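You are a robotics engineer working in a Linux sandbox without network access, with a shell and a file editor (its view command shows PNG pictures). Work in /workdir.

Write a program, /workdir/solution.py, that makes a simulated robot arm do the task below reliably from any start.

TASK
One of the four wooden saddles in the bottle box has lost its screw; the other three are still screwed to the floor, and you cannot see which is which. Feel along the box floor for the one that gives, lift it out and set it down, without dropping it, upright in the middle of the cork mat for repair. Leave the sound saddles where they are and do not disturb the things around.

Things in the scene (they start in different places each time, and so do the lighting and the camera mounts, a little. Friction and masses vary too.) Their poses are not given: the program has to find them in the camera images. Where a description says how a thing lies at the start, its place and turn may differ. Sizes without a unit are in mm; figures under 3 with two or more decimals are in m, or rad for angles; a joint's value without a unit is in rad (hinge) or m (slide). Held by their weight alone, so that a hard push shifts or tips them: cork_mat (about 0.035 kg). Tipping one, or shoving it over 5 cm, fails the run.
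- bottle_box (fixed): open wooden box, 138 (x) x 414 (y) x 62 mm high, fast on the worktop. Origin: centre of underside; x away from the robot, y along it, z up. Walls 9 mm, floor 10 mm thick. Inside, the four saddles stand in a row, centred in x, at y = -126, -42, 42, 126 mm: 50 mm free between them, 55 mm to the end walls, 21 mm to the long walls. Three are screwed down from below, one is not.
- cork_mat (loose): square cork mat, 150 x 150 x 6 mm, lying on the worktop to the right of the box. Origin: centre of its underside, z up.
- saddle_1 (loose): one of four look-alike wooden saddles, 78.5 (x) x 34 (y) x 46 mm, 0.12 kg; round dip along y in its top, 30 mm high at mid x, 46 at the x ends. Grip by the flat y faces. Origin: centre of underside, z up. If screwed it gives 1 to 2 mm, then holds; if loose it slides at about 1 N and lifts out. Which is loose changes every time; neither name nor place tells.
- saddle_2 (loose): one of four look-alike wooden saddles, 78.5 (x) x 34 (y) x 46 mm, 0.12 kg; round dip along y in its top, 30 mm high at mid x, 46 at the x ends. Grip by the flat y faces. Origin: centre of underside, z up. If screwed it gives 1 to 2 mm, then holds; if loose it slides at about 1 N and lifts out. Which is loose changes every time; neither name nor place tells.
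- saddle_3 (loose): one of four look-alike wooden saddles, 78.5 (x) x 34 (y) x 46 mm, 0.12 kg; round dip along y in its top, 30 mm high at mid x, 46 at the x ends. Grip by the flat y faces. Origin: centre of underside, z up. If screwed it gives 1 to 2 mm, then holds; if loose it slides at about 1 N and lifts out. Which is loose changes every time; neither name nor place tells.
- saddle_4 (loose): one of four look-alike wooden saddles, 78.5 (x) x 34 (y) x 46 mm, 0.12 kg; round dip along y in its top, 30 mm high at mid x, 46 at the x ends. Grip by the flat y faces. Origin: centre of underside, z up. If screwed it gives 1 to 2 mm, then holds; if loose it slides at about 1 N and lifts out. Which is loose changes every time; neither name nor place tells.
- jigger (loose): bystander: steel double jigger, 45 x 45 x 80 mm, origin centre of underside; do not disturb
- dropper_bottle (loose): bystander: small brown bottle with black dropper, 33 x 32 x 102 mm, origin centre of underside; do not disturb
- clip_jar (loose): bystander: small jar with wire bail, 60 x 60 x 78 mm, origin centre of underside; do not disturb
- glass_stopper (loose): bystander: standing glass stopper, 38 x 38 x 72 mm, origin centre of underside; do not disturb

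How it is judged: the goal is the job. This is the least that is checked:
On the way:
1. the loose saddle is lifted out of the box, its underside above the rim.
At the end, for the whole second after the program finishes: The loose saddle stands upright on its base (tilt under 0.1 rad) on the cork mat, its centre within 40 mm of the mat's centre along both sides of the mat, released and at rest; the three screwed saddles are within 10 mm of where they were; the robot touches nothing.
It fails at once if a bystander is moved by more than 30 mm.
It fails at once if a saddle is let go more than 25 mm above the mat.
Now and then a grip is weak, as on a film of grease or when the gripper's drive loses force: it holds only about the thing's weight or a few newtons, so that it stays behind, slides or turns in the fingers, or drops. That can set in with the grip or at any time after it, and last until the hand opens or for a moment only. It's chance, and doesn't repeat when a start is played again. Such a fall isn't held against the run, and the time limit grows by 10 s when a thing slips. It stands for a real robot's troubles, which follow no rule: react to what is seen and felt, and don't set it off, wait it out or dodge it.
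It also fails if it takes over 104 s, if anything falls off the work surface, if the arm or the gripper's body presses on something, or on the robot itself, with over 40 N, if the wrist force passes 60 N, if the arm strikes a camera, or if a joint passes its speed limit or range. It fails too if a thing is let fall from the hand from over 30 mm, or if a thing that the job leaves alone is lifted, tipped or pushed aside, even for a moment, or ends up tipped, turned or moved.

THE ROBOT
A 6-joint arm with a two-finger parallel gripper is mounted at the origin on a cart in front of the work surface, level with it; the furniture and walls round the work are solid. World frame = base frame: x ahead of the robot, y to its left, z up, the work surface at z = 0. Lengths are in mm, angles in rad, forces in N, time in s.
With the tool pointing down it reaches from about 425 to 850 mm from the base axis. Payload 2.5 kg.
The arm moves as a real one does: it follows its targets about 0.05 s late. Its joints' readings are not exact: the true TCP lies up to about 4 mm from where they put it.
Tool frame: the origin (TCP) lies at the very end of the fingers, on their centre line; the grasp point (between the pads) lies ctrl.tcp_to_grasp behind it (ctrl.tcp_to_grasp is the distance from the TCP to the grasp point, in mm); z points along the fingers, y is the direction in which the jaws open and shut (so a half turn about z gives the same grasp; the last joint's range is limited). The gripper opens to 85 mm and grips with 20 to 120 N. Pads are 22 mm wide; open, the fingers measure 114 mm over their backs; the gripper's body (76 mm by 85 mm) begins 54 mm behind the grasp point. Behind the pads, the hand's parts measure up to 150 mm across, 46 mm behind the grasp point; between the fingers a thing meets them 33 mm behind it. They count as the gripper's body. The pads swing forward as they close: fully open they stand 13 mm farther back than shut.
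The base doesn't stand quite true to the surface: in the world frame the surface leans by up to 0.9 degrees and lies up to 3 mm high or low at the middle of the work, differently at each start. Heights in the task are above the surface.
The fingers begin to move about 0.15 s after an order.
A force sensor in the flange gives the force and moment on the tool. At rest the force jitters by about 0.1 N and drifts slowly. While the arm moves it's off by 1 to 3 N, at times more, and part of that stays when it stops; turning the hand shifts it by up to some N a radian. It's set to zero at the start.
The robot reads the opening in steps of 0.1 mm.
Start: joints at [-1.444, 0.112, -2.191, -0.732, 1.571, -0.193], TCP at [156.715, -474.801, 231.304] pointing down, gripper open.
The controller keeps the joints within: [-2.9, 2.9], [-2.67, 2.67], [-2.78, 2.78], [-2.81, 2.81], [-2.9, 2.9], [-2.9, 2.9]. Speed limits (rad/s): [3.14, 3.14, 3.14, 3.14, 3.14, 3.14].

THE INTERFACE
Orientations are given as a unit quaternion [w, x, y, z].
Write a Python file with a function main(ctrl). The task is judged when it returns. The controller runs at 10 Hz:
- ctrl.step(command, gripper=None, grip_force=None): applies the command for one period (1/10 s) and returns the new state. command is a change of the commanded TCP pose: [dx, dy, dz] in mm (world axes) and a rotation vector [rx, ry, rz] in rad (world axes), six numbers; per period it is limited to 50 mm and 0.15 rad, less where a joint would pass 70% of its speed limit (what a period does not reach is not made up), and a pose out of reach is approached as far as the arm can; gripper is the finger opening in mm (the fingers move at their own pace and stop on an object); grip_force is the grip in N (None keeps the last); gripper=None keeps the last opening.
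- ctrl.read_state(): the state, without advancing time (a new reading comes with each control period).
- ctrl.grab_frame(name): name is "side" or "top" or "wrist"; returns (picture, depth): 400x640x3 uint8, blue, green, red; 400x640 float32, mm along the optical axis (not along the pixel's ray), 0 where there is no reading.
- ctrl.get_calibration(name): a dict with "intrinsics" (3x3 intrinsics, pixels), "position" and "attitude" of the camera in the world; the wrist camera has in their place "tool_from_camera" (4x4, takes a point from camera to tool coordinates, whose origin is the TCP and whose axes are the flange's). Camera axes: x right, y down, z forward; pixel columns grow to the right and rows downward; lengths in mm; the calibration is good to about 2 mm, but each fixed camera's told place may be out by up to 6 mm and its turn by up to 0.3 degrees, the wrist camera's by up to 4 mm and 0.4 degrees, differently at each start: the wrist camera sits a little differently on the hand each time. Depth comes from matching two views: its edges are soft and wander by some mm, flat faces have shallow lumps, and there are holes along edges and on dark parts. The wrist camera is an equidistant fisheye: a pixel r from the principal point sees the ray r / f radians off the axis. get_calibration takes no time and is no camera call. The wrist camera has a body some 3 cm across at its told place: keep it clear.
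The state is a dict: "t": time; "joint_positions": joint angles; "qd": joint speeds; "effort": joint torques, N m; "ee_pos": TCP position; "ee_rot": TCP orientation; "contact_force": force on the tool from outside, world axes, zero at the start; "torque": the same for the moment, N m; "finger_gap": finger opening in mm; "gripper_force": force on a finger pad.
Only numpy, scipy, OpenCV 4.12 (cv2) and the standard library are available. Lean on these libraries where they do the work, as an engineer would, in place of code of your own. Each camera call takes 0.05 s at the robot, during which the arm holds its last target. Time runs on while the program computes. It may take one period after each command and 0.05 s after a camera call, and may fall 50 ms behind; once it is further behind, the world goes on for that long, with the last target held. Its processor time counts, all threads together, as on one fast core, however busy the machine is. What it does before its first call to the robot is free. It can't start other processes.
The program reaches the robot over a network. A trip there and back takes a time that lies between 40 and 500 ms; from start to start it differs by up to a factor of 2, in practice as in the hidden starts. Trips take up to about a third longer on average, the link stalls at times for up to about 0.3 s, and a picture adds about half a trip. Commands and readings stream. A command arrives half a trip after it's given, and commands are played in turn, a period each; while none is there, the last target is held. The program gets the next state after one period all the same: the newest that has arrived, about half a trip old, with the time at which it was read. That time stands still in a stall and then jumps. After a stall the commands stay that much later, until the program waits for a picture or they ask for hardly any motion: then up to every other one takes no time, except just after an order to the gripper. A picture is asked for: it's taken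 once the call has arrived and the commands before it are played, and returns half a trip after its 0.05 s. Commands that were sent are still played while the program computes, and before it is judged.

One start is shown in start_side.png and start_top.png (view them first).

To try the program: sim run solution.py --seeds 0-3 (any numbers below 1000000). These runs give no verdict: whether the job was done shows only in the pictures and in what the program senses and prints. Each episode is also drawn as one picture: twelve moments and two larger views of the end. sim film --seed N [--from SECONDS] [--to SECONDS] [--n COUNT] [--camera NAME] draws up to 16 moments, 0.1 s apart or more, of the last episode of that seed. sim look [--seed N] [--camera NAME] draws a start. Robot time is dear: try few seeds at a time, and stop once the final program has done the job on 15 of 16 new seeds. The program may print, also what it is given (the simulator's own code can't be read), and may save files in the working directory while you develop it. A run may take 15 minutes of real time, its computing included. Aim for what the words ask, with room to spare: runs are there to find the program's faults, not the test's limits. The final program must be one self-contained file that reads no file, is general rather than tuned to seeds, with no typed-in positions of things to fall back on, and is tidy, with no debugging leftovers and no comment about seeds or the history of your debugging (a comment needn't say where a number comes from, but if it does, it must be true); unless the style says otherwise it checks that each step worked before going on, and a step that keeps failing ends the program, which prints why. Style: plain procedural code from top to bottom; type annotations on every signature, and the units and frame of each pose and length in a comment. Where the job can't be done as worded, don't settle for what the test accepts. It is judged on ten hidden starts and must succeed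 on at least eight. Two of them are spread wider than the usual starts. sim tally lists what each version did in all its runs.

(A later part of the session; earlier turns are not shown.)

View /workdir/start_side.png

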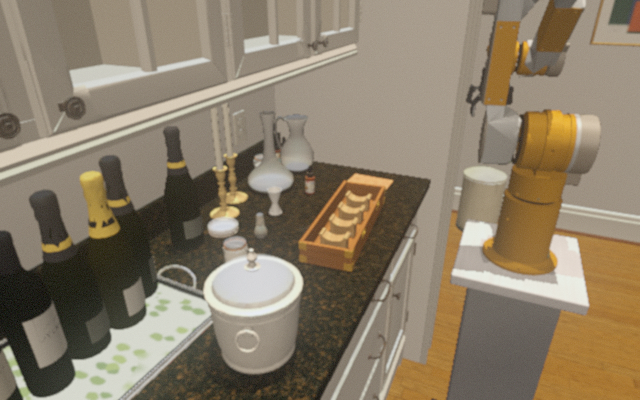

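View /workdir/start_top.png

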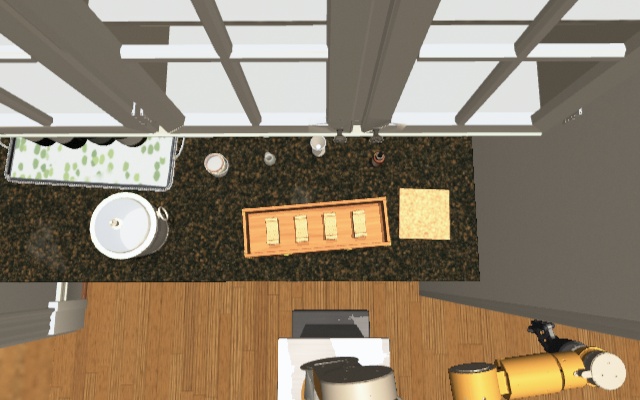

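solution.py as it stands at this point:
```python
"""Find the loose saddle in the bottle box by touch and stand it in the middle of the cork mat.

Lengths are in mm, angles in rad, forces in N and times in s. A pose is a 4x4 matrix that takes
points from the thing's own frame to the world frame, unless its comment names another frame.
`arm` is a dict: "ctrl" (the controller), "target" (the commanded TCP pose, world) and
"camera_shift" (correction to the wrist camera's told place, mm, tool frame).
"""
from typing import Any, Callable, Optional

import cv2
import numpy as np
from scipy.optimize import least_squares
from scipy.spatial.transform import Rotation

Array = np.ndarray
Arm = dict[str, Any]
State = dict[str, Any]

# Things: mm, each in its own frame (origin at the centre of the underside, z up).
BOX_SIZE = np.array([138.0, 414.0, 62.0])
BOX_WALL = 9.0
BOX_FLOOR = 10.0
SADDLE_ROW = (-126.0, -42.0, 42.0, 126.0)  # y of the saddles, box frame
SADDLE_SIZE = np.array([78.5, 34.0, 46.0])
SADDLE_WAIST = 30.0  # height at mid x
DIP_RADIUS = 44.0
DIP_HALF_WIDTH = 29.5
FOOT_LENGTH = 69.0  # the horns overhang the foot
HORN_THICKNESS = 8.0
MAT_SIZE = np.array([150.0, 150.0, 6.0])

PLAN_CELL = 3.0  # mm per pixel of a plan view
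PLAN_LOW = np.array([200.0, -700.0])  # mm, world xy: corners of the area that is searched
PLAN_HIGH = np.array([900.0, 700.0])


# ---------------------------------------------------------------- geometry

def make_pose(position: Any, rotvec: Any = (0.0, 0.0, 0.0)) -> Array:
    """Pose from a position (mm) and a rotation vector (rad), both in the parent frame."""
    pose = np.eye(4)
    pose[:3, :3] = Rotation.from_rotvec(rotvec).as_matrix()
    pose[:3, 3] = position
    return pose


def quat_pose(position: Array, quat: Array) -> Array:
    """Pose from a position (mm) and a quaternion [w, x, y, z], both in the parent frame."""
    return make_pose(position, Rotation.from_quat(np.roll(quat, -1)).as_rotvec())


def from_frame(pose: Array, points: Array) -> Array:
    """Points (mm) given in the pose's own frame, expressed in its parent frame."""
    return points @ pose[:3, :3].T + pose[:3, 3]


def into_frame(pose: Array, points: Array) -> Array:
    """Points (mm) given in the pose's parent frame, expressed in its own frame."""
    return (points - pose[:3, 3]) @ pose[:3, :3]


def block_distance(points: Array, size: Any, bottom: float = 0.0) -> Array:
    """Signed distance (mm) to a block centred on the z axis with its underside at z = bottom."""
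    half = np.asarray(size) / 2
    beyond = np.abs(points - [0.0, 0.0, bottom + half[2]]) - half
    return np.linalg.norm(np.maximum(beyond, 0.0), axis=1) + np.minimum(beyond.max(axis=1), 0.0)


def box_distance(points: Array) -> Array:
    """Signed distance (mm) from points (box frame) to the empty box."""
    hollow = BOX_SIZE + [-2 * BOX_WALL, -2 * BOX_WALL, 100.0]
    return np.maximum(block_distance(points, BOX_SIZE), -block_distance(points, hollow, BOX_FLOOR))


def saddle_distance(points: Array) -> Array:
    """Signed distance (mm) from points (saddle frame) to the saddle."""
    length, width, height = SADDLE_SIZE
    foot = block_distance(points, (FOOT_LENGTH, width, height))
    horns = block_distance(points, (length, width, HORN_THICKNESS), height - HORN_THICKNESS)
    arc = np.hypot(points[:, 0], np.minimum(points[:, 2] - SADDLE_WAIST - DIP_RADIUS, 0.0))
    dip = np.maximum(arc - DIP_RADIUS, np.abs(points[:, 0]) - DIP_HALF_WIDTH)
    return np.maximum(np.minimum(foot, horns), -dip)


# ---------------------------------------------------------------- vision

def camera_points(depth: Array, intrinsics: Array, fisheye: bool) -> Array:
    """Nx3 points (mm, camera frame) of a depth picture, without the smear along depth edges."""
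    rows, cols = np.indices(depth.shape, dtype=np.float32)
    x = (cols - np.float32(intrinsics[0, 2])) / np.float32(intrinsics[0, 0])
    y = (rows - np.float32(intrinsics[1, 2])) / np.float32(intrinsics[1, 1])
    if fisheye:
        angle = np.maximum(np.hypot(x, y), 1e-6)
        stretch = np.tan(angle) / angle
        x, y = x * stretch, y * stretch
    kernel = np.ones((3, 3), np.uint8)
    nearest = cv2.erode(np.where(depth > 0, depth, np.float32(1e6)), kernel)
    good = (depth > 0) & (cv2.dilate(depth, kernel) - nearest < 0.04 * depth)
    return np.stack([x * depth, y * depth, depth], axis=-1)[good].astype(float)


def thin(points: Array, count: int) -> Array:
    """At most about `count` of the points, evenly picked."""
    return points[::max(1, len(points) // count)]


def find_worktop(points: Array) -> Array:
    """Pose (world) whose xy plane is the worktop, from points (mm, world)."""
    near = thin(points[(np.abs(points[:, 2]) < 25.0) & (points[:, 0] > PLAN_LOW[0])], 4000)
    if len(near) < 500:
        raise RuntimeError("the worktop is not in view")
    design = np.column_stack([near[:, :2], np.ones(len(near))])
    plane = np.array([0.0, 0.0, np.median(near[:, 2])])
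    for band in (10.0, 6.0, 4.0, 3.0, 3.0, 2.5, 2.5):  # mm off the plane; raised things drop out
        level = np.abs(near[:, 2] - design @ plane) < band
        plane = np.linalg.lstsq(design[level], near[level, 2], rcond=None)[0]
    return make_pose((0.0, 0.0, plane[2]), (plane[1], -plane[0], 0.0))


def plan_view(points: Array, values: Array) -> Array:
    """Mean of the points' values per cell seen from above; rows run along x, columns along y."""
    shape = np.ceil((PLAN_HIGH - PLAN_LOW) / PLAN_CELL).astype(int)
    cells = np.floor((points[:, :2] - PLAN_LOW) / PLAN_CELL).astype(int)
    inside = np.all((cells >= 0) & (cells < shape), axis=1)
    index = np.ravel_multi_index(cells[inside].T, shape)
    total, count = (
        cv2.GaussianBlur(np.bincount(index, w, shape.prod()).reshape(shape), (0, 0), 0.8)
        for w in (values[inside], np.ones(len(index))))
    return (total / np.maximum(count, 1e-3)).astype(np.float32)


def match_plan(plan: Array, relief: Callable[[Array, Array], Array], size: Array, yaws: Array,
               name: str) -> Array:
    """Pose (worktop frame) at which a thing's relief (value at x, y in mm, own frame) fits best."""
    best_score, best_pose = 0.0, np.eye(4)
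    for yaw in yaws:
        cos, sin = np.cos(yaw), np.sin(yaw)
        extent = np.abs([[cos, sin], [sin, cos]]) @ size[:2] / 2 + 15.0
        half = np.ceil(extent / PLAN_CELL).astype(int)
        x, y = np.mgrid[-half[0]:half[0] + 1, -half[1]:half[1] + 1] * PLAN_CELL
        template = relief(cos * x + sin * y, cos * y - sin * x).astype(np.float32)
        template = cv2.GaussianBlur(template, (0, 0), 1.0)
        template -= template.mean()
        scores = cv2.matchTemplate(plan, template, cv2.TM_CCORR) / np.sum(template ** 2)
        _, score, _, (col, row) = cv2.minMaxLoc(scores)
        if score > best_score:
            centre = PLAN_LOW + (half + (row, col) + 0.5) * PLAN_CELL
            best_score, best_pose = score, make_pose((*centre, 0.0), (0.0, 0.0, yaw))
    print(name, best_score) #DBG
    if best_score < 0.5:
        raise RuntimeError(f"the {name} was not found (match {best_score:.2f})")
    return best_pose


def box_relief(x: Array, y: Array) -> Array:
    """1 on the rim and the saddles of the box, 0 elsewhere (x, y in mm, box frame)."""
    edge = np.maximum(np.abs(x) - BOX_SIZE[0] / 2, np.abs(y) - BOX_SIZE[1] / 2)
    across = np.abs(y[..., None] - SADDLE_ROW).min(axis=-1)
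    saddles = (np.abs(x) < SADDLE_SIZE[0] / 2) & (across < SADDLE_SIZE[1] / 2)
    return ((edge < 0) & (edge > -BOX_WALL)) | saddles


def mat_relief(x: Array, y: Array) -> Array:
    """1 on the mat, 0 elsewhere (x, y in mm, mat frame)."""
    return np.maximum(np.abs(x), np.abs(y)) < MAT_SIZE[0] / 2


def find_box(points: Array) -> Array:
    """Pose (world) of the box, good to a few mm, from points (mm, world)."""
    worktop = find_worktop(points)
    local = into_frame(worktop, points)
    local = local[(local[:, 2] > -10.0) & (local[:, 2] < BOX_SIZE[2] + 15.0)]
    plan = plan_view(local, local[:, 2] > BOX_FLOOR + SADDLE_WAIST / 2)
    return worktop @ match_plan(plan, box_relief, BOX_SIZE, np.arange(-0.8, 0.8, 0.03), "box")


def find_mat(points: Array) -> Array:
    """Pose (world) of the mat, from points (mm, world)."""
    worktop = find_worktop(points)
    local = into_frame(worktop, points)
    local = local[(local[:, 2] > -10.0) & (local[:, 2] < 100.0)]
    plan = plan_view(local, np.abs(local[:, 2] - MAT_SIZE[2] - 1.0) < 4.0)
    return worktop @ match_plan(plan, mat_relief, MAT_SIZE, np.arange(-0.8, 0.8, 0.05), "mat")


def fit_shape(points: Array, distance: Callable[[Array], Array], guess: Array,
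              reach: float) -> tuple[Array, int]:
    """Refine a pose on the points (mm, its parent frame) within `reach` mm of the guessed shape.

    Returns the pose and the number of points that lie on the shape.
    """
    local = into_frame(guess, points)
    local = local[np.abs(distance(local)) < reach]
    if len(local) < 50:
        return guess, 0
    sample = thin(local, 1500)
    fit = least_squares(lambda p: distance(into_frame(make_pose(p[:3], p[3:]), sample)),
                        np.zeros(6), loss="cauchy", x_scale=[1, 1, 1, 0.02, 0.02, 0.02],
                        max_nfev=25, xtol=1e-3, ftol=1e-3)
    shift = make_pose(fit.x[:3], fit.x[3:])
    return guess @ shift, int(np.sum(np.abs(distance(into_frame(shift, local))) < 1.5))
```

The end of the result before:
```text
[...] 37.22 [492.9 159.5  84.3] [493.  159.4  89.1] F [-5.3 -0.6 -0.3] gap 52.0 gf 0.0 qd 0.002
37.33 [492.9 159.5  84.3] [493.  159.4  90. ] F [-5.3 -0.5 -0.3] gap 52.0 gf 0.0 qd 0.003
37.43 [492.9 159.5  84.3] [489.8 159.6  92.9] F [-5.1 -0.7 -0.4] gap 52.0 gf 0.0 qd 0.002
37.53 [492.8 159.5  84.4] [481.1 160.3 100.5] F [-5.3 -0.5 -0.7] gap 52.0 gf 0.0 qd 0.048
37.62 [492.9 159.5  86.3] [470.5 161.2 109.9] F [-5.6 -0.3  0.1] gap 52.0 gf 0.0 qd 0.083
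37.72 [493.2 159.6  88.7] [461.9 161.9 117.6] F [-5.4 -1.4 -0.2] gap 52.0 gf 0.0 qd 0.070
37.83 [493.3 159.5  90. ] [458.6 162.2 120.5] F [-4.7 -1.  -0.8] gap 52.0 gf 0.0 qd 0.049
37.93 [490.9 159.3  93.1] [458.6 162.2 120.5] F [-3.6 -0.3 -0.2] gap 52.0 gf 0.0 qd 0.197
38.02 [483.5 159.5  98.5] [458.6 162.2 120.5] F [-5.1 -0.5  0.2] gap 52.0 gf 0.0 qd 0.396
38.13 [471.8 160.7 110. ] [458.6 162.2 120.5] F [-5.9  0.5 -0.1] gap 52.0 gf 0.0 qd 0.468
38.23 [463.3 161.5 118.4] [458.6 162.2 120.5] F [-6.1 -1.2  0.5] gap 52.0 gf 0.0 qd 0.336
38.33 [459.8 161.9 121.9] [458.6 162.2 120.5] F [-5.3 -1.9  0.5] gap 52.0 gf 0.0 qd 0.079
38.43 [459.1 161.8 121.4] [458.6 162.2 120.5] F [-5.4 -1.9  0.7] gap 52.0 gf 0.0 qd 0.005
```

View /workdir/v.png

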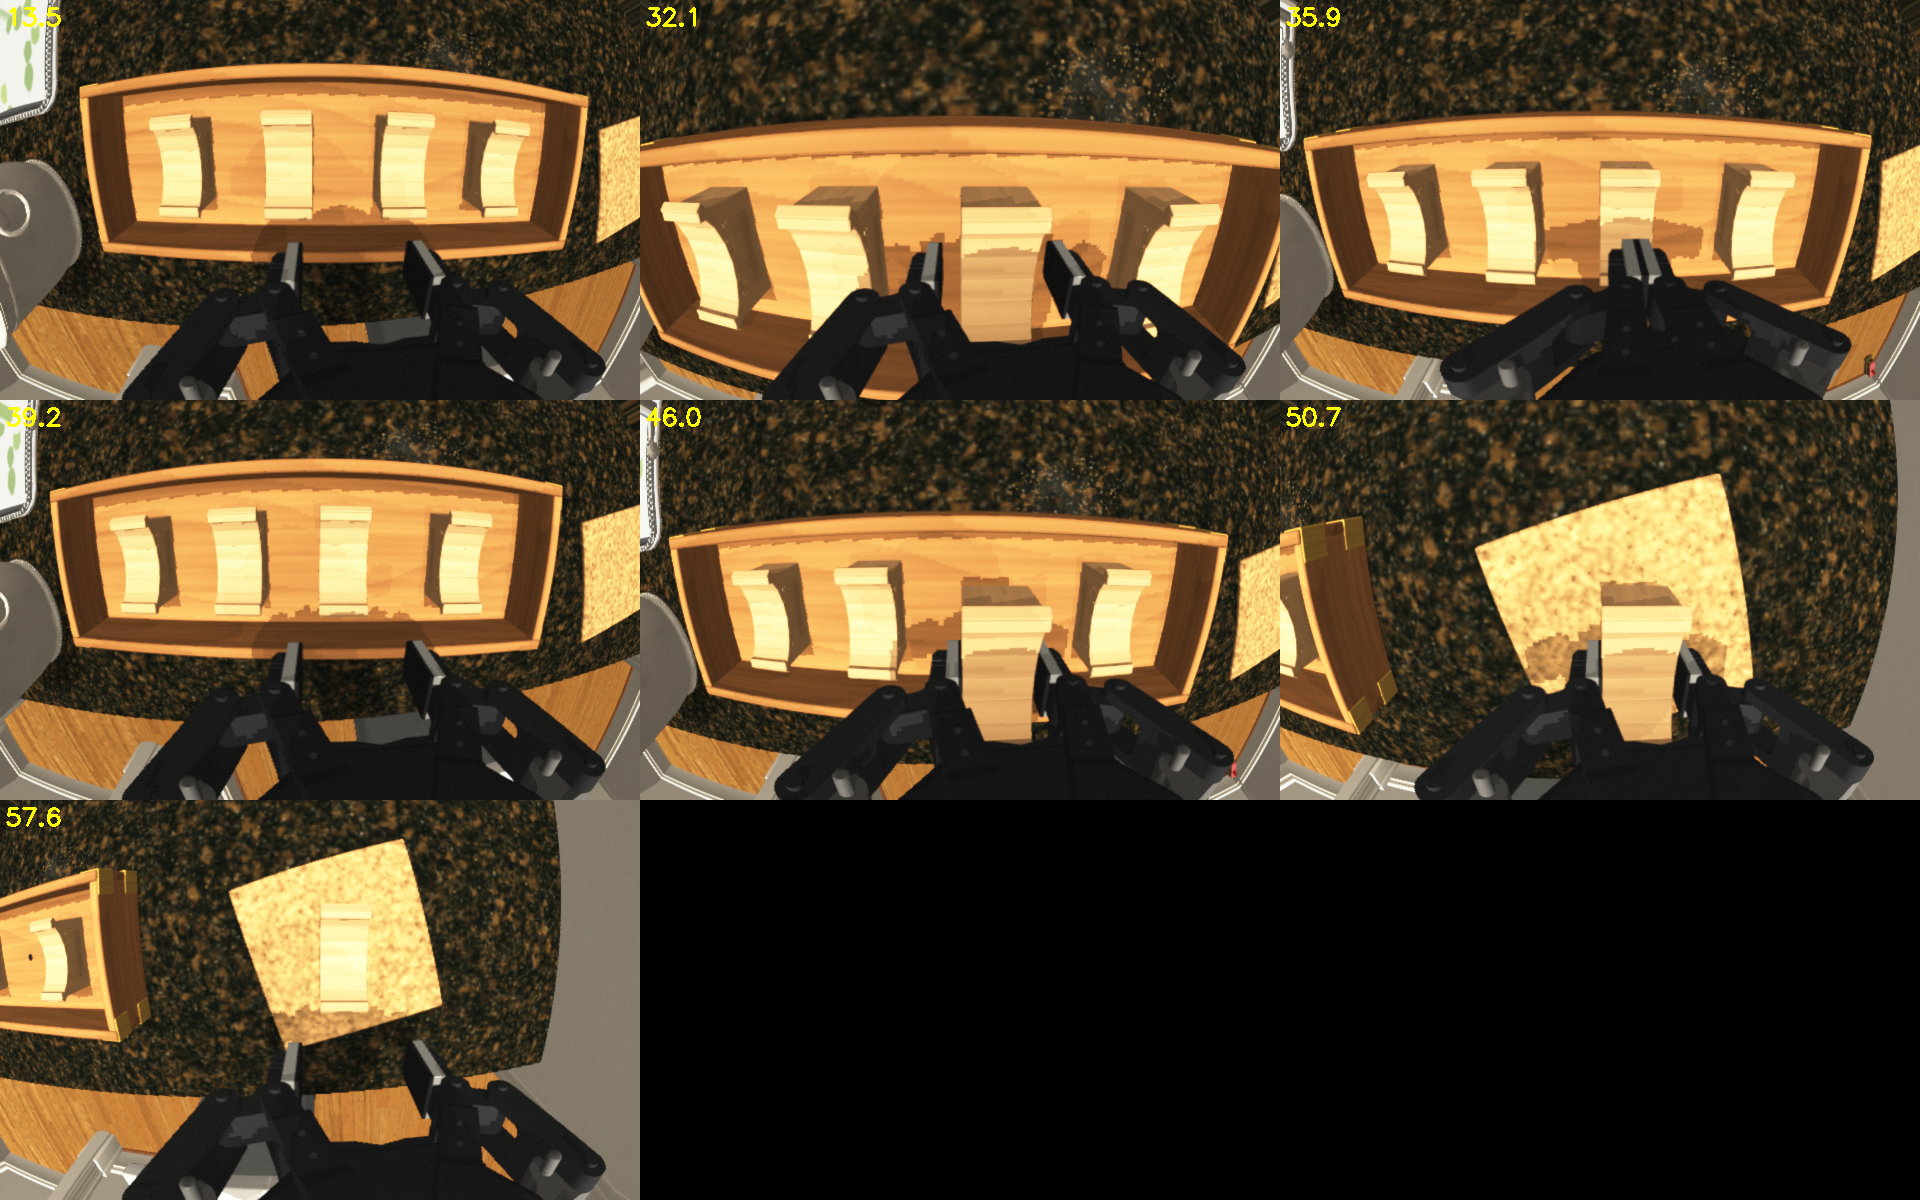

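```bash
cd /workdir; cat > t3.py <<'E'
import pickle,glob,numpy as np
from dev import *
xs=[]
for fn in sorted(glob.glob('data/run*')):
    L,P=pickle.load(open(fn,'rb')); im,d,c,s,_=P[0]
    p=from_frame(c['tool_from_camera'],camera_points(d,c['intrinsics'],True)); face=s['finger_gap']/2
    pad=p[(np.abs(p-[0,0,-24])<[18,45,10]).all(1)&(p[:,1]<-face-3)]
    pad2=p[(np.abs(p-[0,face,-24])<[18,8,10]).all(1)]
    xs.append([*np.percentile(pad[:,0],[50,80,95]),*np.percentile(pad2[:,0],[80,90,95])]); print(np.round(xs[-1],1))
print(np.mean(xs,0))
E
python3 t3.py
```

```text
[ 5.5  6.1  9.5  9.7 10.  10.2]
[10.  10.5 10.9 10.4 10.6 10.8]
[ 8.8 12.4 12.7 12.6 12.8 13. ]
[10.5 14.2 14.6 14.  14.3 14.5]
[ 8.4 11.8 12.1 11.8 12.  12.2]
[ 7.8  8.3 11.8 12.  12.2 12.4]
[ 7.6 10.9 11.3 10.7 11.  11.2]
[ 7.7  8.1 11.6 11.6 11.9 12. ]
[ 8.28514132 10.28666229 11.79735587 11.59203978 11.86566467 12.04614423]
```

```bash
cd /workdir; cp dev.py dev_v1.py; python3 - <<'E'
s=open('dev_v1.py').read()
head=s[:s.index("# Hand and motion.")]
geom=s[s.index("PLAN_CELL = 3.0"):s.index("def wrist_points")]
dbg=s[s.index("#DBG{"):]
head='''"""Find the loose saddle in the bottle box by touch and stand it in the middle of the cork mat.

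The top camera finds box and mat roughly and the wrist camera measures them closely. The open
fingers straddle each saddle in turn and nudge it along the box floor with the inside of one pad.
The one that gives is gripped, lifted, turned lengthwise to the row (should it slip, it then lands
with its flat faces free) and carried to the mat. After every try it is looked for afresh.

Lengths are in mm, angles in rad, forces in N and times in s. A pose is a 4x4 matrix that takes
points from the thing's own frame to the frame named in its comment. `arm` is a dict: "ctrl" (the
controller), "target" (the commanded TCP pose, world) and "camera_shift" (the correction to the
wrist camera's told place, mm, tool frame).
"""
'''+head[head.index("from typing"):]
head=head.replace("from typing","from itertools import product\nfrom typing")
head=head.replace("MAT_SIZE =","""SADDLE_CENTRE = np.array([0.0, 0.0, 18.0])
SADDLE_CORNERS = np.array([(x * length / 2, y * SADDLE_SIZE[1] / 2, z)
                           for length, z in ((FOOT_LENGTH, 0.0), (SADDLE_SIZE[0], SADDLE_SIZE[2]))
                           for x, y in product((-1, 1), repeat=2)])
MAT_SIZE =""")
consts='''# Hand.
PAD_WIDTH = 22.0  # mm
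OPEN_GAP = 52.0  # mm, finger opening round a saddle
NARROW_GAP = 42.0  # mm, the same where there is little room
GRIP_FORCE = 25.0  # N
GRIP_DEPTH = 11.0  # mm, TCP past the saddle's centre
HEADINGS = (-1.35, 1.85)  # rad, world yaw of the tool's x that keeps the last joint in range
MAX_LEAN = 0.35  # rad, of the hand from the vertical when it sets the saddle down

# Motion.
PERIOD = 0.1  # s
FAST, CARRY, SLOW = 260.0, 170.0, 70.0  # mm/s, mean speeds
TURN_RATE = 0.9  # rad/s, mean
FOLD_RADIUS = 305.0  # mm, TCP from the base axis while the folded arm swings
FOLD_HEIGHT = 320.0  # mm, world z of the TCP while the folded arm swings
LOOK_HEIGHT = 115.0  # mm, TCP above the worktop for a picture; the wrist stays under the cabinet
LOOK_BACK = 35.0  # mm, TCP behind the spot looked at, along the tool's x
APPROACH = 62.0  # mm, straight way of the fingers down to a saddle
FIRST_LIFT = 15.0  # mm, rise after which the grip is checked
CARRY_MARGIN = 22.0  # mm, carried saddle's underside above the highest thing it passes

# Touch.
HOLD_FORCE = 6.0  # N, a saddle that takes this much is screwed down
TOUCH_FORCE = 3.0  # N, the carried saddle has landed
BUMP_FORCE = 12.0  # N, the hand has met something it should not have
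PUSH_TRAVEL = 8.0  # mm that a saddle is pushed
GIVES_BEYOND = 4.0  # mm, a saddle that moves farther is loose
LEASH = 2.0  # mm that the target may run ahead of the last reading while feeling
TRIES = 5  # to get the loose saddle onto the mat

# Plan views.
'''
geom=geom.replace('''def from_frame(''','''def shifted(pose: Array, shift: Array) -> Array:
    """The pose (world) moved by a shift (mm, world axes)."""
    return make_pose(shift) @ pose


def turned(pose: Array, rotvec: Any) -> Array:
    """The pose (any frame) turned in place by a rotation vector (rad, its own axes)."""
    return pose @ make_pose((0.0, 0.0, 0.0), rotvec)


def pose_change(start: Array, goal: Array) -> Array:
    """Shift (mm) and rotation vector (rad) from one pose to another, in their parent frame."""
    turn = Rotation.from_matrix(goal[:3, :3] @ start[:3, :3].T).as_rotvec()
    return np.concatenate([goal[:3, 3] - start[:3, 3], turn])


def heading(pose: Array) -> float:
    """Yaw (rad) of a pose's x axis in its parent frame."""
    return float(np.arctan2(pose[1, 0], pose[0, 0]))


def hand_over(thing: Array, offset: Any) -> Array:
    """TCP pose (world) at an offset (mm, the thing's frame), pointing down the thing's z."""
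    return thing @ make_pose(offset, (np.pi, 0.0, 0.0))


def from_frame(''',1)
geom=geom.replace('''def block_distance(''','''def lowest(saddle: Array, up: Array) -> float:
    """Height (mm along the unit vector `up`, world) of the lowest corner of a saddle (pose, world)."""
    return float(np.min(from_frame(saddle, SADDLE_CORNERS) @ up))


def block_distance(''',1)
body='''def fit_saddle(points: Array, guess: Array, reach: float) -> Optional[Array]:
    """Pose of the saddle within `reach` mm of the guess, or None; all in the points' frame (mm)."""
    pose, _ = fit_shape(points, saddle_distance, guess, reach)
    pose, count = fit_shape(points, saddle_distance, pose, 3.0)
    near = np.sum(saddle_distance(into_frame(pose, points)) < 4.0)
    if reach > 12 or count < 0.9 * near: print("  fit", count, near, pose_change(guess, pose).round(2)) #DBG
    return pose if count > max(800, 0.75 * near) else None


def off_scenery(points: Array, box: Array, fixed: list[Array]) -> Array:
    """The points (mm, world) that are not worktop, mat, box or a `fixed` saddle (poses, world)."""
    local = into_frame(box, points)
    raised = (local[:, 2] > MAT_SIZE[2] + 6.0) & (local[:, 2] < 160.0)
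    points = points[raised][box_distance(local[raised]) > 4.0]
    for saddle in fixed:
        points = points[saddle_distance(into_frame(saddle, points)) > 4.0]
    return points


def survey_box(points: Array) -> tuple[Array, list[Array]]:
    """Poses (world) of the box and of its saddles, from points (mm, world) seen above it."""
    box, count = fit_shape(points, box_distance, find_box(points), 6.0)
    if count < 5000:
        raise RuntimeError("the box does not fit what the wrist camera sees")
    contents = off_scenery(points, box, [])
    saddles = []
    for y in SADDLE_ROW:
        saddle = fit_saddle(contents, box @ make_pose((0.0, y, BOX_FLOOR)), 12.0)
        if saddle is None:
            raise RuntimeError(f"no saddle is seen at y = {y:.0f} mm in the box")
        saddles.append(saddle)
    return box, saddles


def heaps(points: Array) -> list[Array]:
    """Split points (mm, world) into groups that hang together seen from above, largest first."""
    if len(points) == 0:
        return []
    cells = tuple(((points[:, :2] - points[:, :2].min(axis=0)) / PLAN_CELL).astype(int).T)
    density = np.zeros(np.max(cells, axis=1) + 1)
    np.add.at(density, cells, 1)
    labels, count = ndimage.label(density >= 3, np.ones((3, 3)))
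    groups = [points[labels[cells] == label] for label in range(1, count + 1)]
    return sorted((group for group in groups if len(group) > 600), key=len, reverse=True)


def search_saddle(points: Array) -> Optional[Array]:
    """Pose (world) of a saddle that lies any way up among points (mm, world), or None."""
    turns = [(0.0, 0.0), (0.0, 0.7), (0.0, -0.7), (1.57, 0.0), (-1.57, 0.0), (0.8, 0.0),
             (-0.8, 0.0), (0.0, 1.57), (0.0, -1.57), (3.14, 0.0)]  # rad about its x and y
    best_share, best_pose = 0.75, None
    for turn, heap in product(turns, heaps(points)):
        centre, sides, degrees = cv2.minAreaRect(heap[:, :2].astype(np.float32))
        if not SADDLE_SIZE[1] < max(sides) < 1.5 * SADDLE_SIZE[0]:
            continue
        yaw = np.radians(degrees) + (np.pi / 2 if sides[0] < sides[1] else 0.0)
        middle = make_pose((*centre, np.median(heap[:, 2]) - 14.0), (0.0, 0.0, yaw))
        guess = turned(middle, (*turn, 0.0)) @ make_pose(-SADDLE_CENTRE)
        sample = thin(heap, 600)
        pose, inliers = fit_shape(sample, saddle_distance, guess, 40.0)
        print("  search", turn, len(heap), round(inliers / len(sample), 2), pose[:3, 3].round(), pose[2, :3].round(2)) #DBG
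        if inliers / len(sample) > best_share:
            best_share, best_pose = inliers / len(sample), pose
        if best_share > 0.92:
            break
    return None if best_pose is None else fit_saddle(points, best_pose, 5.0)


def wrist_points(arm: Arm) -> Array:
    """Take a wrist picture and return its points (mm, tool frame)."""
    _, depth = arm["ctrl"].grab_frame("wrist")
    calibration = arm["ctrl"].get_calibration("wrist")
    points = camera_points(depth, calibration["intrinsics"], fisheye=True)
    dump(arm, _, depth) #DBG
    return from_frame(calibration["tool_from_camera"], points) + arm["camera_shift"]


def off_hand(points: Array, gap: float) -> Array:
    """The points (mm, tool frame) that are not on the hand, which is open by `gap` mm."""
    x, y, z = np.abs(points[:, 0]), np.abs(points[:, 1]), points[:, 2]
    fingers = (x < 17.0) & (y > gap / 2 - 3.0) & (y < gap / 2 + 18.0) & (z < 6.0)
    linkage = (x < 26.0) & (y < 80.0) & (z < -38.0)
    body = (np.hypot(x, y) < 80.0) & (z < -60.0)
    return points[~(fingers | linkage | body)]


def see(arm: Arm) -> Array:
    """Points (mm, world) that the resting wrist camera sees, apart from the hand itself."""
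    points = wrist_points(arm)
    state = arm["ctrl"].read_state()
    return from_frame(tool_pose(state), off_hand(points, state["finger_gap"]))


def align_camera(arm: Arm) -> None:
    """Correct the wrist camera's place by the face and the front edge of the pad that it sees."""
    points = wrist_points(arm)
    face = arm["ctrl"].read_state()["finger_gap"] / 2  # mm, tool y of that pad's face
    pad = points[(np.abs(points - [0.0, face, -24.0]) < [18.0, 8.0, 10.0]).all(axis=1)]
    if len(pad) < 100:
        raise RuntimeError("the wrist camera does not see the finger pad")
    arm["camera_shift"][:2] += (PAD_WIDTH / 2 - np.percentile(pad[:, 0], 75),
                                face - np.percentile(pad[:, 1], 25))
    print("shift", arm["camera_shift"].round(1)) #DBG


def saddle_in_hand(arm: Arm, expected: Array) -> Optional[Array]:
    """Pose (tool frame) of the saddle between the fingers, near an expected one, or None."""
    points = off_hand(wrist_points(arm), SADDLE_SIZE[1])
    if is_empty(arm["ctrl"].read_state()):
        return None
    between = np.abs(points - [0.0, 0.0, -15.0]) < [55.0, SADDLE_SIZE[1] / 2 + 4.0, 35.0]
    return fit_saddle(points[between.all(axis=1)], expected, 20.0)


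# ---------------------------------------------------------------- motion

def tool_pose(state: State) -> Array:
    """TCP pose (world) of a reading."""
    return quat_pose(state["ee_pos"], state["ee_rot"])


def is_empty(state: State) -> bool:
    """Whether the closing fingers have gone past the width of a saddle."""
    return state["finger_gap"] < SADDLE_SIZE[1] - 5.0


def step(arm: Arm, change: Any = (0.0,) * 6, gap: Optional[float] = None) -> State:
    """One period: change the target (mm and rad, world axes) and, if given, the opening (mm)."""
    change = np.asarray(change, float)
    arm["target"][:3, :3] = Rotation.from_rotvec(change[3:]).as_matrix() @ arm["target"][:3, :3]
    arm["target"][:3, 3] += change[:3]
    return trace(arm, change, gap) #DBG
    return arm["ctrl"].step(change.tolist(), gap, GRIP_FORCE)


def move(arm: Arm, goal: Array, speed: float,
         stop: Optional[Callable[[State], bool]] = None) -> bool:
    """Send a smooth straight move to a TCP pose (world); False if `stop` cut it short."""
    change = pose_change(arm["target"], goal)
    duration = max(np.linalg.norm(change[:3]) / speed, np.linalg.norm(change[3:]) / TURN_RATE)
    count = int(np.ceil(duration / PERIOD)) + 3
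    for share in np.diff((1 - np.cos(np.linspace(0.0, np.pi, count + 1))) / 2):
        state = step(arm, share * change)
        if stop is not None and stop(state):
            return False
    return True


def settle(arm: Arm) -> bool:
    """Wait until the arm rests on its target; if it rests elsewhere, that becomes the target."""
    for waited in range(40):
        state = step(arm)
        error = pose_change(tool_pose(state), arm["target"])
        if np.abs(state["qd"]).max() < 0.015:
            if np.linalg.norm(error[:3]) < 1.5 and np.linalg.norm(error[3:]) < 0.008:
                return True
            if waited >= 14:
                break
    print("resync", state["t"], error.round(3)) #DBG
    arm["target"] = tool_pose(state)
    return False


def go(arm: Arm, goal: Array, speed: float) -> None:
    """Move through free space to a TCP pose (world) and come to rest there."""
    for _ in range(3):
        move(arm, goal, speed)
        if settle(arm):
            return
    raise RuntimeError(f"the arm does not reach {goal[:3, 3].round()} mm")


def open_fingers(arm: Arm, gap: float) -> None:
    """Order an opening (mm) and wait until the fingers are there."""
    for waited in range(30):
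        if abs(step(arm, gap=None if waited else gap)["finger_gap"] - gap) < 1.5:
            return
    raise RuntimeError(f"the fingers do not go to {gap:.0f} mm")


def close_fingers(arm: Arm) -> bool:
    """Close the open fingers; True if they come to hold a saddle's width firmly."""
    gaps = [step(arm, gap=0.0)["finger_gap"]]
    for _ in range(25):
        state = step(arm)
        gaps.append(state["finger_gap"])
        if len(gaps) > 3 and np.ptp(gaps[-3:]) < 0.25 and gaps[0] - gaps[-1] > 1.0:
            break
    print("grip", state["t"], state["finger_gap"], round(state["gripper_force"], 1)) #DBG
    return abs(gaps[-1] - SADDLE_SIZE[1]) < 4.0 and state["gripper_force"] > GRIP_FORCE / 2


def feel(arm: Arm, direction: Array, distance: float, limit: float) -> bool:
    """Creep from rest up to `distance` mm along a unit direction (world); True if `limit` N resist.

    The target stays within LEASH of the last reading, which bounds the force however late the
    readings come.
    """
    rest = np.mean([step(arm)["contact_force"] for _ in range(2)], axis=0)  # N, world axes
    state = arm["ctrl"].read_state()
    start, sent = state["ee_pos"].copy(), 0.0  # mm, world; mm along the direction
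    for _ in range(int(8 * distance) + 20):
        gone = (state["ee_pos"] - start) @ direction
        if (rest - state["contact_force"]) @ direction > limit:
            step(arm, (*(direction * min(gone - sent, 0.0)), 0.0, 0.0, 0.0))
            print("  felt at %.1f" % gone) #DBG
            return True
        if gone > distance - 0.7:
            break
        advance = np.clip(min(gone + LEASH, distance) - sent, 0.0, LEASH / 3)
        sent += advance
        state = step(arm, (*(direction * advance), 0.0, 0.0, 0.0))
    return False


def leave_start(arm: Arm, towards: Array) -> None:
    """Fold the arm in and swing it past the end of the side wall to face a point (mm, world)."""
    start = arm["target"].copy()
    first = np.arctan2(start[1, 3], start[0, 3]) - 0.1  # rad, world; backs away from the wall
    last = np.arctan2(towards[1], towards[0]) + 0.15  # rad, world
    for share in np.linspace(0.0, 1.0, 4):
        bearing = first + share * (last - first)
        place = (FOLD_RADIUS * np.cos(bearing), FOLD_RADIUS * np.sin(bearing), FOLD_HEIGHT)
        yaw = heading(start) * max(0.0, 1.0 - 1.5 * share)
        move(arm, hand_over(make_pose(place, (0.0, 0.0, yaw)), (0.0, 0.0, 0.0)), FAST)


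def go_look(arm: Arm, spot: Array, ground: Array) -> None:
    """Bring the wrist camera over a spot (mm, world), square to a pose (world) on the worktop."""
    x, y, _ = into_frame(ground, spot)
    go(arm, hand_over(ground, (x - LOOK_BACK, y, LOOK_HEIGHT)), FAST)


def backed_off(tool: Array) -> Array:
    """The TCP pose (world) from which the fingers go straight down to the given one."""
    return shifted(tool, -APPROACH * tool[:3, 2])


def straddle(arm: Arm, grip: Array) -> bool:
    """Bring the open fingers down to a TCP pose (world); False, and back up, if they are stopped."""
    go(arm, backed_off(grip), FAST)
    rest = arm["ctrl"].read_state()["contact_force"]  # N, world axes
    if move(arm, grip, SLOW, lambda s: np.linalg.norm(s["contact_force"] - rest) > BUMP_FORCE):
        settle(arm)
        state = arm["ctrl"].read_state()
        if (np.linalg.norm(state["contact_force"] - rest) < BUMP_FORCE
                and np.linalg.norm(state["ee_pos"] - grip[:3, 3]) < 3.0):
            return True
    print("the fingers met something on their way down")
    move(arm, backed_off(grip), SLOW)
    return False


# ---------------------------------------------------------------- the job

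def upright_grip(saddle: Array) -> Array:
    """TCP pose (world) for gripping a standing saddle (pose, world) by its flat faces."""
    return hand_over(saddle, SADDLE_CENTRE - [0.0, 0.0, GRIP_DEPTH])


def find_loose(arm: Arm, box: Array, saddles: list[Array]) -> Optional[tuple[Array, list[Array]]]:
    """Push the saddles in turn along the box floor; all poses are in the world frame.

    Returns the new pose of the one that gave, which the fingers then straddle, and the poses of
    the others; None if none gave.
    """
    lead = 3.0  # mm between pad and saddle when the feeling starts
    for index, saddle in enumerate(saddles):
        others = saddles[:index] + saddles[index + 1:]
        inward = -np.sign(SADDLE_ROW[index]) * box[:3, 1]
        grip = upright_grip(saddle)
        if not straddle(arm, grip):
            continue
        move(arm, shifted(grip, inward * ((OPEN_GAP - SADDLE_SIZE[1]) / 2 - lead)), SLOW)
        settle(arm)
        if feel(arm, inward, lead + PUSH_TRAVEL, HOLD_FORCE):
            print(f"saddle {index + 1} of the row holds")
        else:
            expected = shifted(saddle, inward * PUSH_TRAVEL)
            grip = upright_grip(expected)
            go(arm, grip, SLOW)
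            now = fit_saddle(off_scenery(see(arm), box, others), expected, 12.0)
            moved = 0.0 if now is None else (now[:3, 3] - saddle[:3, 3]) @ inward  # mm
            print(f"saddle {index + 1} of the row does not resist and is seen {moved:.1f} mm on")
            if moved > GIVES_BEYOND:
                return now, others
        move(arm, grip, SLOW)
        move(arm, backed_off(grip), FAST / 2)
    return None


def hand_fits(points: Array, gap: float) -> bool:
    """Whether the hand, open by `gap` mm, comes straight down clear of points (mm, tool frame)."""
    x, y, z = points[:, 0], np.abs(points[:, 1]), points[:, 2]
    fingers = (np.abs(x) < 13.0) & (y > gap / 2 - 2.0) & (y < gap / 2 + 16.0) & (z < 2.0)
    linkage = (np.abs(x) < 22.0) & (y < gap / 2 + 40.0) & (z < -39.0)
    body = (np.abs(x) < 45.0) & (y < 78.0) & (z < -62.0)
    camera = (x > 0.0) & (x < 105.0) & (y < 45.0) & (z < -115.0)
    return np.sum(fingers | linkage | body | camera) < 15


def plan_grip(saddle: Array, points: Array, up: Array) -> tuple[Array, float]:
    """TCP pose (world) and opening (mm) for gripping a saddle (pose, world) by its flat faces.

    `points` (mm, world) are what is seen around it, and `up` is the worktop's normal (world).
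    """
    if abs(saddle[:3, 1] @ up) > 0.5 or saddle[:3, 2] @ up < 0.3:
        raise RuntimeError("the saddle has fallen over and this program cannot right it")
    points = points[saddle_distance(into_frame(saddle, points)) > 5.0]
    centre = from_frame(saddle, SADDLE_CENTRE)
    for depth, gap, side in product((GRIP_DEPTH, 5.0, -1.0), (OPEN_GAP, NARROW_GAP), (-1.0, 1.0)):
        jaws = side * saddle[:3, 1]
        down = (up @ jaws) * jaws - up
        down /= np.linalg.norm(down)
        grip = make_pose(centre + depth * down)
        grip[:3, :3] = np.column_stack([np.cross(jaws, down), jaws, down])
        if HEADINGS[0] < heading(grip) < HEADINGS[1] and hand_fits(into_frame(grip, points), gap):
            print("  plan", depth, gap, round(heading(grip), 2)) #DBG
            return grip, gap
    raise RuntimeError("there is no room for the fingers beside the saddle")


def carry_height(points: Array, box: Array, route: list[Array]) -> float:
    """Height (mm, box frame) at which a saddle clears points (mm, world) on a route (xy, box frame)."""
    local = into_frame(box, points)
    near = np.zeros(len(local), bool)
    for a, b in zip(route, route[1:]):
        along = np.clip((local[:, :2] - a) @ (b - a) / max((b - a) @ (b - a), 1.0), 0.0, 1.0)
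        beside = np.linalg.norm(local[:, :2] - a - along[:, None] * (b - a), axis=1)
        near |= beside < SADDLE_SIZE[0] / 2 + 10.0
    highest = np.sort(local[near, 2])[-30:]  # the very highest may be stray readings
    return float(max([BOX_SIZE[2], *highest[:1]])) + CARRY_MARGIN


def landing_pose(goal: Array, held: Array) -> Array:
    """TCP pose (world) at which the held saddle (pose, tool frame) touches down on its goal (world).

    The hand leans to level the saddle, but by no more than MAX_LEAN.
    """
    up = goal[:3, 2]
    tool = goal @ np.linalg.inv(held)
    lean = np.arctan2(tool[:3, 0] @ up, -tool[:3, 2] @ up)  # rad about the tool's y
    tool = turned(tool, (0.0, lean - np.clip(lean, -MAX_LEAN, MAX_LEAN), 0.0))
    tool = shifted(tool, goal[:3, 3] - (tool @ held)[:3, 3])
    return shifted(tool, up * (goal[:3, 3] @ up - lowest(tool @ held, up)))


def put_down(arm: Arm, landing: Array, up: Array, doubt: float) -> None:
    """Lower the held saddle until it is felt to land, feeling from `doubt` mm above a TCP pose (world)."""
    if move(arm, shifted(landing, up * doubt), SLOW / 2, is_empty):
        settle(arm)
        if not feel(arm, -up, doubt + 4.0, TOUCH_FORCE):
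            print("the saddle was not felt to land")
        settle(arm)


def pick_up(arm: Arm, saddle: Array, up: Array) -> Optional[Array]:
    """Grip the straddled saddle (pose, world) and raise it a little.

    Returns its pose (tool frame) if it came along; if not, it is left where it was.
    """
    grip = arm["target"].copy()
    expected = np.linalg.inv(grip) @ saddle  # tool frame
    if not close_fingers(arm):
        print("the fingers have no firm hold of the saddle")
        return None
    rest = arm["ctrl"].read_state()["contact_force"]  # N, world axes
    free = move(arm, shifted(grip, up * FIRST_LIFT), SLOW / 2,
                lambda s: (rest - s["contact_force"]) @ up > BUMP_FORCE)
    if not free:
        print("the saddle is caught on something")
        move(arm, grip, SLOW)
        settle(arm)
        return None
    settle(arm)
    held = saddle_in_hand(arm, expected)
    sunk = FIRST_LIFT if held is None else lowest(saddle, up) - lowest(grip @ held, up)  # mm
    if sunk < 4.0 and arm["ctrl"].read_state()["gripper_force"] > GRIP_FORCE / 2:
        return held
    print("the saddle slips as it is lifted")
    if sunk < FIRST_LIFT - 4.0:
        put_down(arm, shifted(grip, up * sunk), up, 3.0)
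    return None


def carry(arm: Arm, held: Array, goal: Array, box: Array, scene: Array) -> None:
    """Take the held saddle (pose, tool frame) to its goal and stand it there, unless it falls.

    `goal` and `box` are poses (world); `scene` are points (mm, world) of what has to be cleared.
    """
    up = box[:3, 2]
    if held[0, 0] < 0:
        held = turned(held, (0.0, 0.0, np.pi))  # the saddle is the same after a half turn
    saddle = arm["target"] @ held
    start, end = (into_frame(box, pose[:3, 3])[:2] for pose in (saddle, goal))  # mm, box frame
    route = [start, end]
    if np.all(np.abs(start) < BOX_SIZE[:2] / 2):
        route.insert(1, np.array([0.0, np.sign(end[1]) * (BOX_SIZE[1] + SADDLE_SIZE[0]) / 2]))
    height = carry_height(scene, box, route)
    rise = max(box[:3, 3] @ up + height - lowest(saddle, up), 0.0)  # mm
    legs = [(shifted(arm["target"], up * rise), SLOW)]
    for x, y in route:
        above = shifted(goal, from_frame(box, np.array([x, y, height])) - goal[:3, 3])
        legs.append((landing_pose(above, held), CARRY))
    legs.append((shifted(landing_pose(goal, held), up * 24.0), SLOW))
    seen = None
    if all(move(arm, pose, speed, is_empty) for pose, speed in legs):
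        settle(arm)
        seen = saddle_in_hand(arm, held)
    if is_empty(arm["ctrl"].read_state()):
        print("the saddle has slipped out of the fingers")
    elif seen is None:
        put_down(arm, landing_pose(goal, held), up, 24.0)
    else:
        put_down(arm, landing_pose(goal, seen), up, 4.0)


def withdraw(arm: Arm, box: Array) -> None:
    """Let go of the saddle, if it is held, and rise to the height for a picture; box pose in world."""
    if not is_empty(arm["ctrl"].read_state()):
        open_fingers(arm, NARROW_GAP)
    rise = LOOK_HEIGHT - into_frame(box, arm["target"][:3, 3])[2]  # mm
    move(arm, shifted(arm["target"], box[:3, 2] * max(rise, 0.0)), FAST / 2)
    open_fingers(arm, OPEN_GAP)


def look_for_saddle(arm: Arm, box: Array, fixed: list[Array], goal: Array) -> tuple[Array, Array]:
    """Pose of the loose saddle and the points (mm) seen around it; all in the world frame."""
    here = arm["target"][:3, 3].copy()
    ground = turned(box, (0.0, 0.0, heading(arm["target"]) - heading(box)))
    for spot, frame in ((here, ground), (box[:3, 3], box), (goal[:3, 3], box)):
        go_look(arm, spot, frame)
        points = see(arm)
        near = np.linalg.norm(points[:, :2] - spot[:2], axis=1) < 240.0
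        saddle = search_saddle(off_scenery(points[near], box, fixed))
        if saddle is not None:
            return saddle, points
    raise RuntimeError("the loose saddle is not to be seen")


def do_job(arm: Arm) -> None:
    """Survey the scene, find the loose saddle and move it until it stands in the mat's middle."""
    ctrl = arm["ctrl"]
    open_fingers(arm, OPEN_GAP)
    _, depth = ctrl.grab_frame("top")
    arm["target"] = tool_pose(ctrl.read_state())
    calibration = ctrl.get_calibration("top")
    overview = from_frame(quat_pose(calibration["position"], calibration["attitude"]),
                          camera_points(depth, calibration["intrinsics"], fisheye=False))
    box, mat = find_box(overview), find_mat(overview)  # poses, world

    leave_start(arm, mat[:3, 3])
    go_look(arm, mat[:3, 3], box)
    align_camera(arm)
    mat_view = see(arm)  # mm, world
    mat = find_mat(mat_view)

    for _ in range(2):
        go_look(arm, box[:3, 3], box)
        box_view = see(arm)  # mm, world
        box, saddles = survey_box(box_view)
        print("box", box[:3, 3].round(), round(heading(box), 2), "mat", mat[:3, 3].round(), ctrl.read_state()["t"]) #DBG
        found = find_loose(arm, box, saddles)
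        if found is not None:
            break
    else:
        raise RuntimeError("none of the saddles gives")
    saddle, fixed = found  # poses, world

    up = box[:3, 2]
    scene = np.vstack([mat_view, box_view])  # mm, world
    goal = turned(box, (0.0, 0.0, np.pi / 2))  # pose (world) that the saddle is to end in
    goal[:3, 3] = from_frame(mat, np.array([0.0, 0.0, MAT_SIZE[2]]))
    straddling = True
    for _ in range(TRIES):
        held = pick_up(arm, saddle, up) if straddling else None
        if held is not None:
            carry(arm, held, goal, box, scene)
        withdraw(arm, box)
        saddle, points = look_for_saddle(arm, box, fixed, goal)
        miss = np.linalg.inv(goal) @ saddle  # saddle pose, goal frame
        off, tilt = np.hypot(*miss[:2, 3]), np.arccos(min(miss[2, 2], 1.0))  # mm, rad
        print(f"the saddle is {off:.0f} mm from the mat's middle and tilted by {tilt:.2f} rad")
        if off < 15.0 and abs(miss[2, 3]) < 5.0 and tilt < 0.06:
            return
        grip, gap = plan_grip(saddle, points, up)
        open_fingers(arm, gap)
        move(arm, shifted(grip, up * (LOOK_HEIGHT - into_frame(box, grip[:3, 3])[2])), FAST)
        straddling = straddle(arm, grip)
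    raise RuntimeError(f"the saddle is not on the mat after {TRIES} tries")


def main(ctrl: Any) -> None:
    """Do the job, or print why it had to be given up."""
    cv2.setNumThreads(1)
    arm = {"ctrl": ctrl, "target": tool_pose(ctrl.read_state()), "camera_shift": np.zeros(3)}
    try:
        do_job(arm)
        print("done: the loose saddle stands in the middle of the mat")
    except RuntimeError as reason:
        print(f"giving up: {reason}")
    finish(arm) #DBG
'''
dbg='''#DBG{
LOG = []; PICS = []; DROP = []; ST = {"closed": False, "n": -1}
def trace(arm, change, gap):
    if gap is not None: ST["closed"] = gap == 0
    if ST["closed"] and DROP and DROP[0](arm["target"], change):
        DROP.pop(0); gap = 38.0; ST["n"] = 2; print("FORCED DROP", arm["target"][:3, 3].round())
    elif ST["n"] >= 0:
        ST["n"] -= 1
        if ST["n"] < 0: gap = 0.0
    s = arm["ctrl"].step(change.tolist(), gap, GRIP_FORCE)
    LOG.append((s, arm["target"].copy())); return s
'''+dbg[dbg.index("def dump"):]
open('dev.py','w').write(head+consts+geom+body+dbg)
E
cat > strip.py <<'E'
s=open('dev.py').read(); s=s[:s.index('#DBG{')]
open('solution.py','w').write(''.join(l for l in s.splitlines(True) if '#DBG' not in l))
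E
sim run dev.py --seeds 10-12
```

```text
seed 10: ran (58.88 s, 0.84 s of it while the program computed)
  peaks (forces smoothed over 0.04 s; joint_speed as a share of its limit): {'wrist_N': 11.34, 'joint_speed': 0.44}
  printed:
    resync 8.1667 [-6.430e-01  4.623e+00 -6.695e+00  2.000e-03  1.700e-02  0.000e+00]
    shift [1.7 1.9 0. ]
    box [470. 138.  -0.] 0.08 mat [ 468. -284.   -3.] 12.75
      felt at 4.8
    saddle 1 of the row holds
      felt at 4.4
    saddle 2 of the row holds
      felt at 6.0
    saddle 3 of the row holds
    saddle 4 of the row does not resist and is seen 8.9 mm on
    grip 40.7667 33.552 25.9
      fit 8913 9334 [ 0.21  0.   -0.08  0.    0.    0.  ]
      fit 8906 9308 [-0.04  0.13 -0.01 -0.   -0.    0.  ]
      felt at 3.4
      search (0.0, 0.0) 6555 0.36 [ 285. -417.   90.] [-0.98  0.01  0.18]
      search (0.0, 0.0) 4763 0.97 [ 465. -286.    4.] [0.   0.02 1.  ]
    the saddle is 3 mm from the mat's middle and tilted by 0.01 rad
    done: the loose saddle stands in the middle of the mat
    data/run_7995607778.pkl t 57.4583
seed 11: ran (53.98 s, 0.83 s of it while the program computed)
  peaks (forces smoothed over 0.04 s; joint_speed as a share of its limit): {'wrist_N': 10.37, 'joint_speed': 0.47}
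  printed:
    resync 8.1167 [-4.590e-01  4.267e+00 -4.246e+00  3.000e-03  1.200e-02  0.000e+00]
    shift [ 2.8 -1.7  0. ]
    box [443.  52.  -6.] -0.01 mat [ 450. -290.   -5.] 12.7417
      felt at 5.8
    saddle 1 of the row holds
      felt at 5.3
    saddle 2 of the row holds
    saddle 3 of the row does not resist and is seen 8.9 mm on
    grip 35.8917 33.552 26.4
      fit 8839 9205 [-0.33  0.31  0.21 -0.   -0.    0.  ]
      fit 8824 9221 [ 0.13 -0.1   0.    0.    0.   -0.  ]
      felt at 3.1
      search (0.0, 0.0) 4737 0.41 [ 259. -449.   76.] [0.99 0.01 0.17]
      search (0.0, 0.0) 4618 0.97 [ 451. -291.    1.] [-0.01 -0.    1.  ]
    the saddle is 1 mm from the mat's middle and tilted by 0.00 rad
    done: the loose saddle stands in the middle of the mat
    data/run_7990709215.pkl t 52.5417
seed 12: ran (49.93 s, 0.8 s of it while the program computed)
  peaks (forces smoothed over 0.04 s; joint_speed as a share of its limit): {'wrist_N': 12.55, 'joint_speed': 0.48}
  printed:
    resync 8.275 [-1.580e-01  1.586e+00 -3.533e+00  2.000e-03  9.000e-03  0.000e+00]
    shift [-1.9 -0.2  0. ]
    box [530. 185.   2.] -0.05 mat [ 459. -260.    4.] 13.7917
      felt at 4.5
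    saddle 1 of the row holds
    saddle 2 of the row does not resist and is seen 6.7 mm on
    grip 30.5167 33.552 26.5
      fit 9144 9561 [-0.07  0.24  0.09  0.01 -0.    0.  ]
      fit 9140 9559 [ 0.02 -0.19 -0.   -0.    0.    0.01]
      felt at 3.6
      search (0.0, 0.0) 4802 0.96 [ 458. -261.   10.] [-0.01  0.    1.  ]
    the saddle is 1 mm from the mat's middle and tilted by 0.01 rad
    done: the loose saddle stands in the middle of the mat
    data/run_7987960887.pkl t 48.4667
seed 10 drawn, picture: /workdir/pics/film_19_10.png
seed 11 drawn, picture: /workdir/pics/film_19_11.png
seed 12 drawn, picture: /workdir/pics/film_19_12.png
3 run
```

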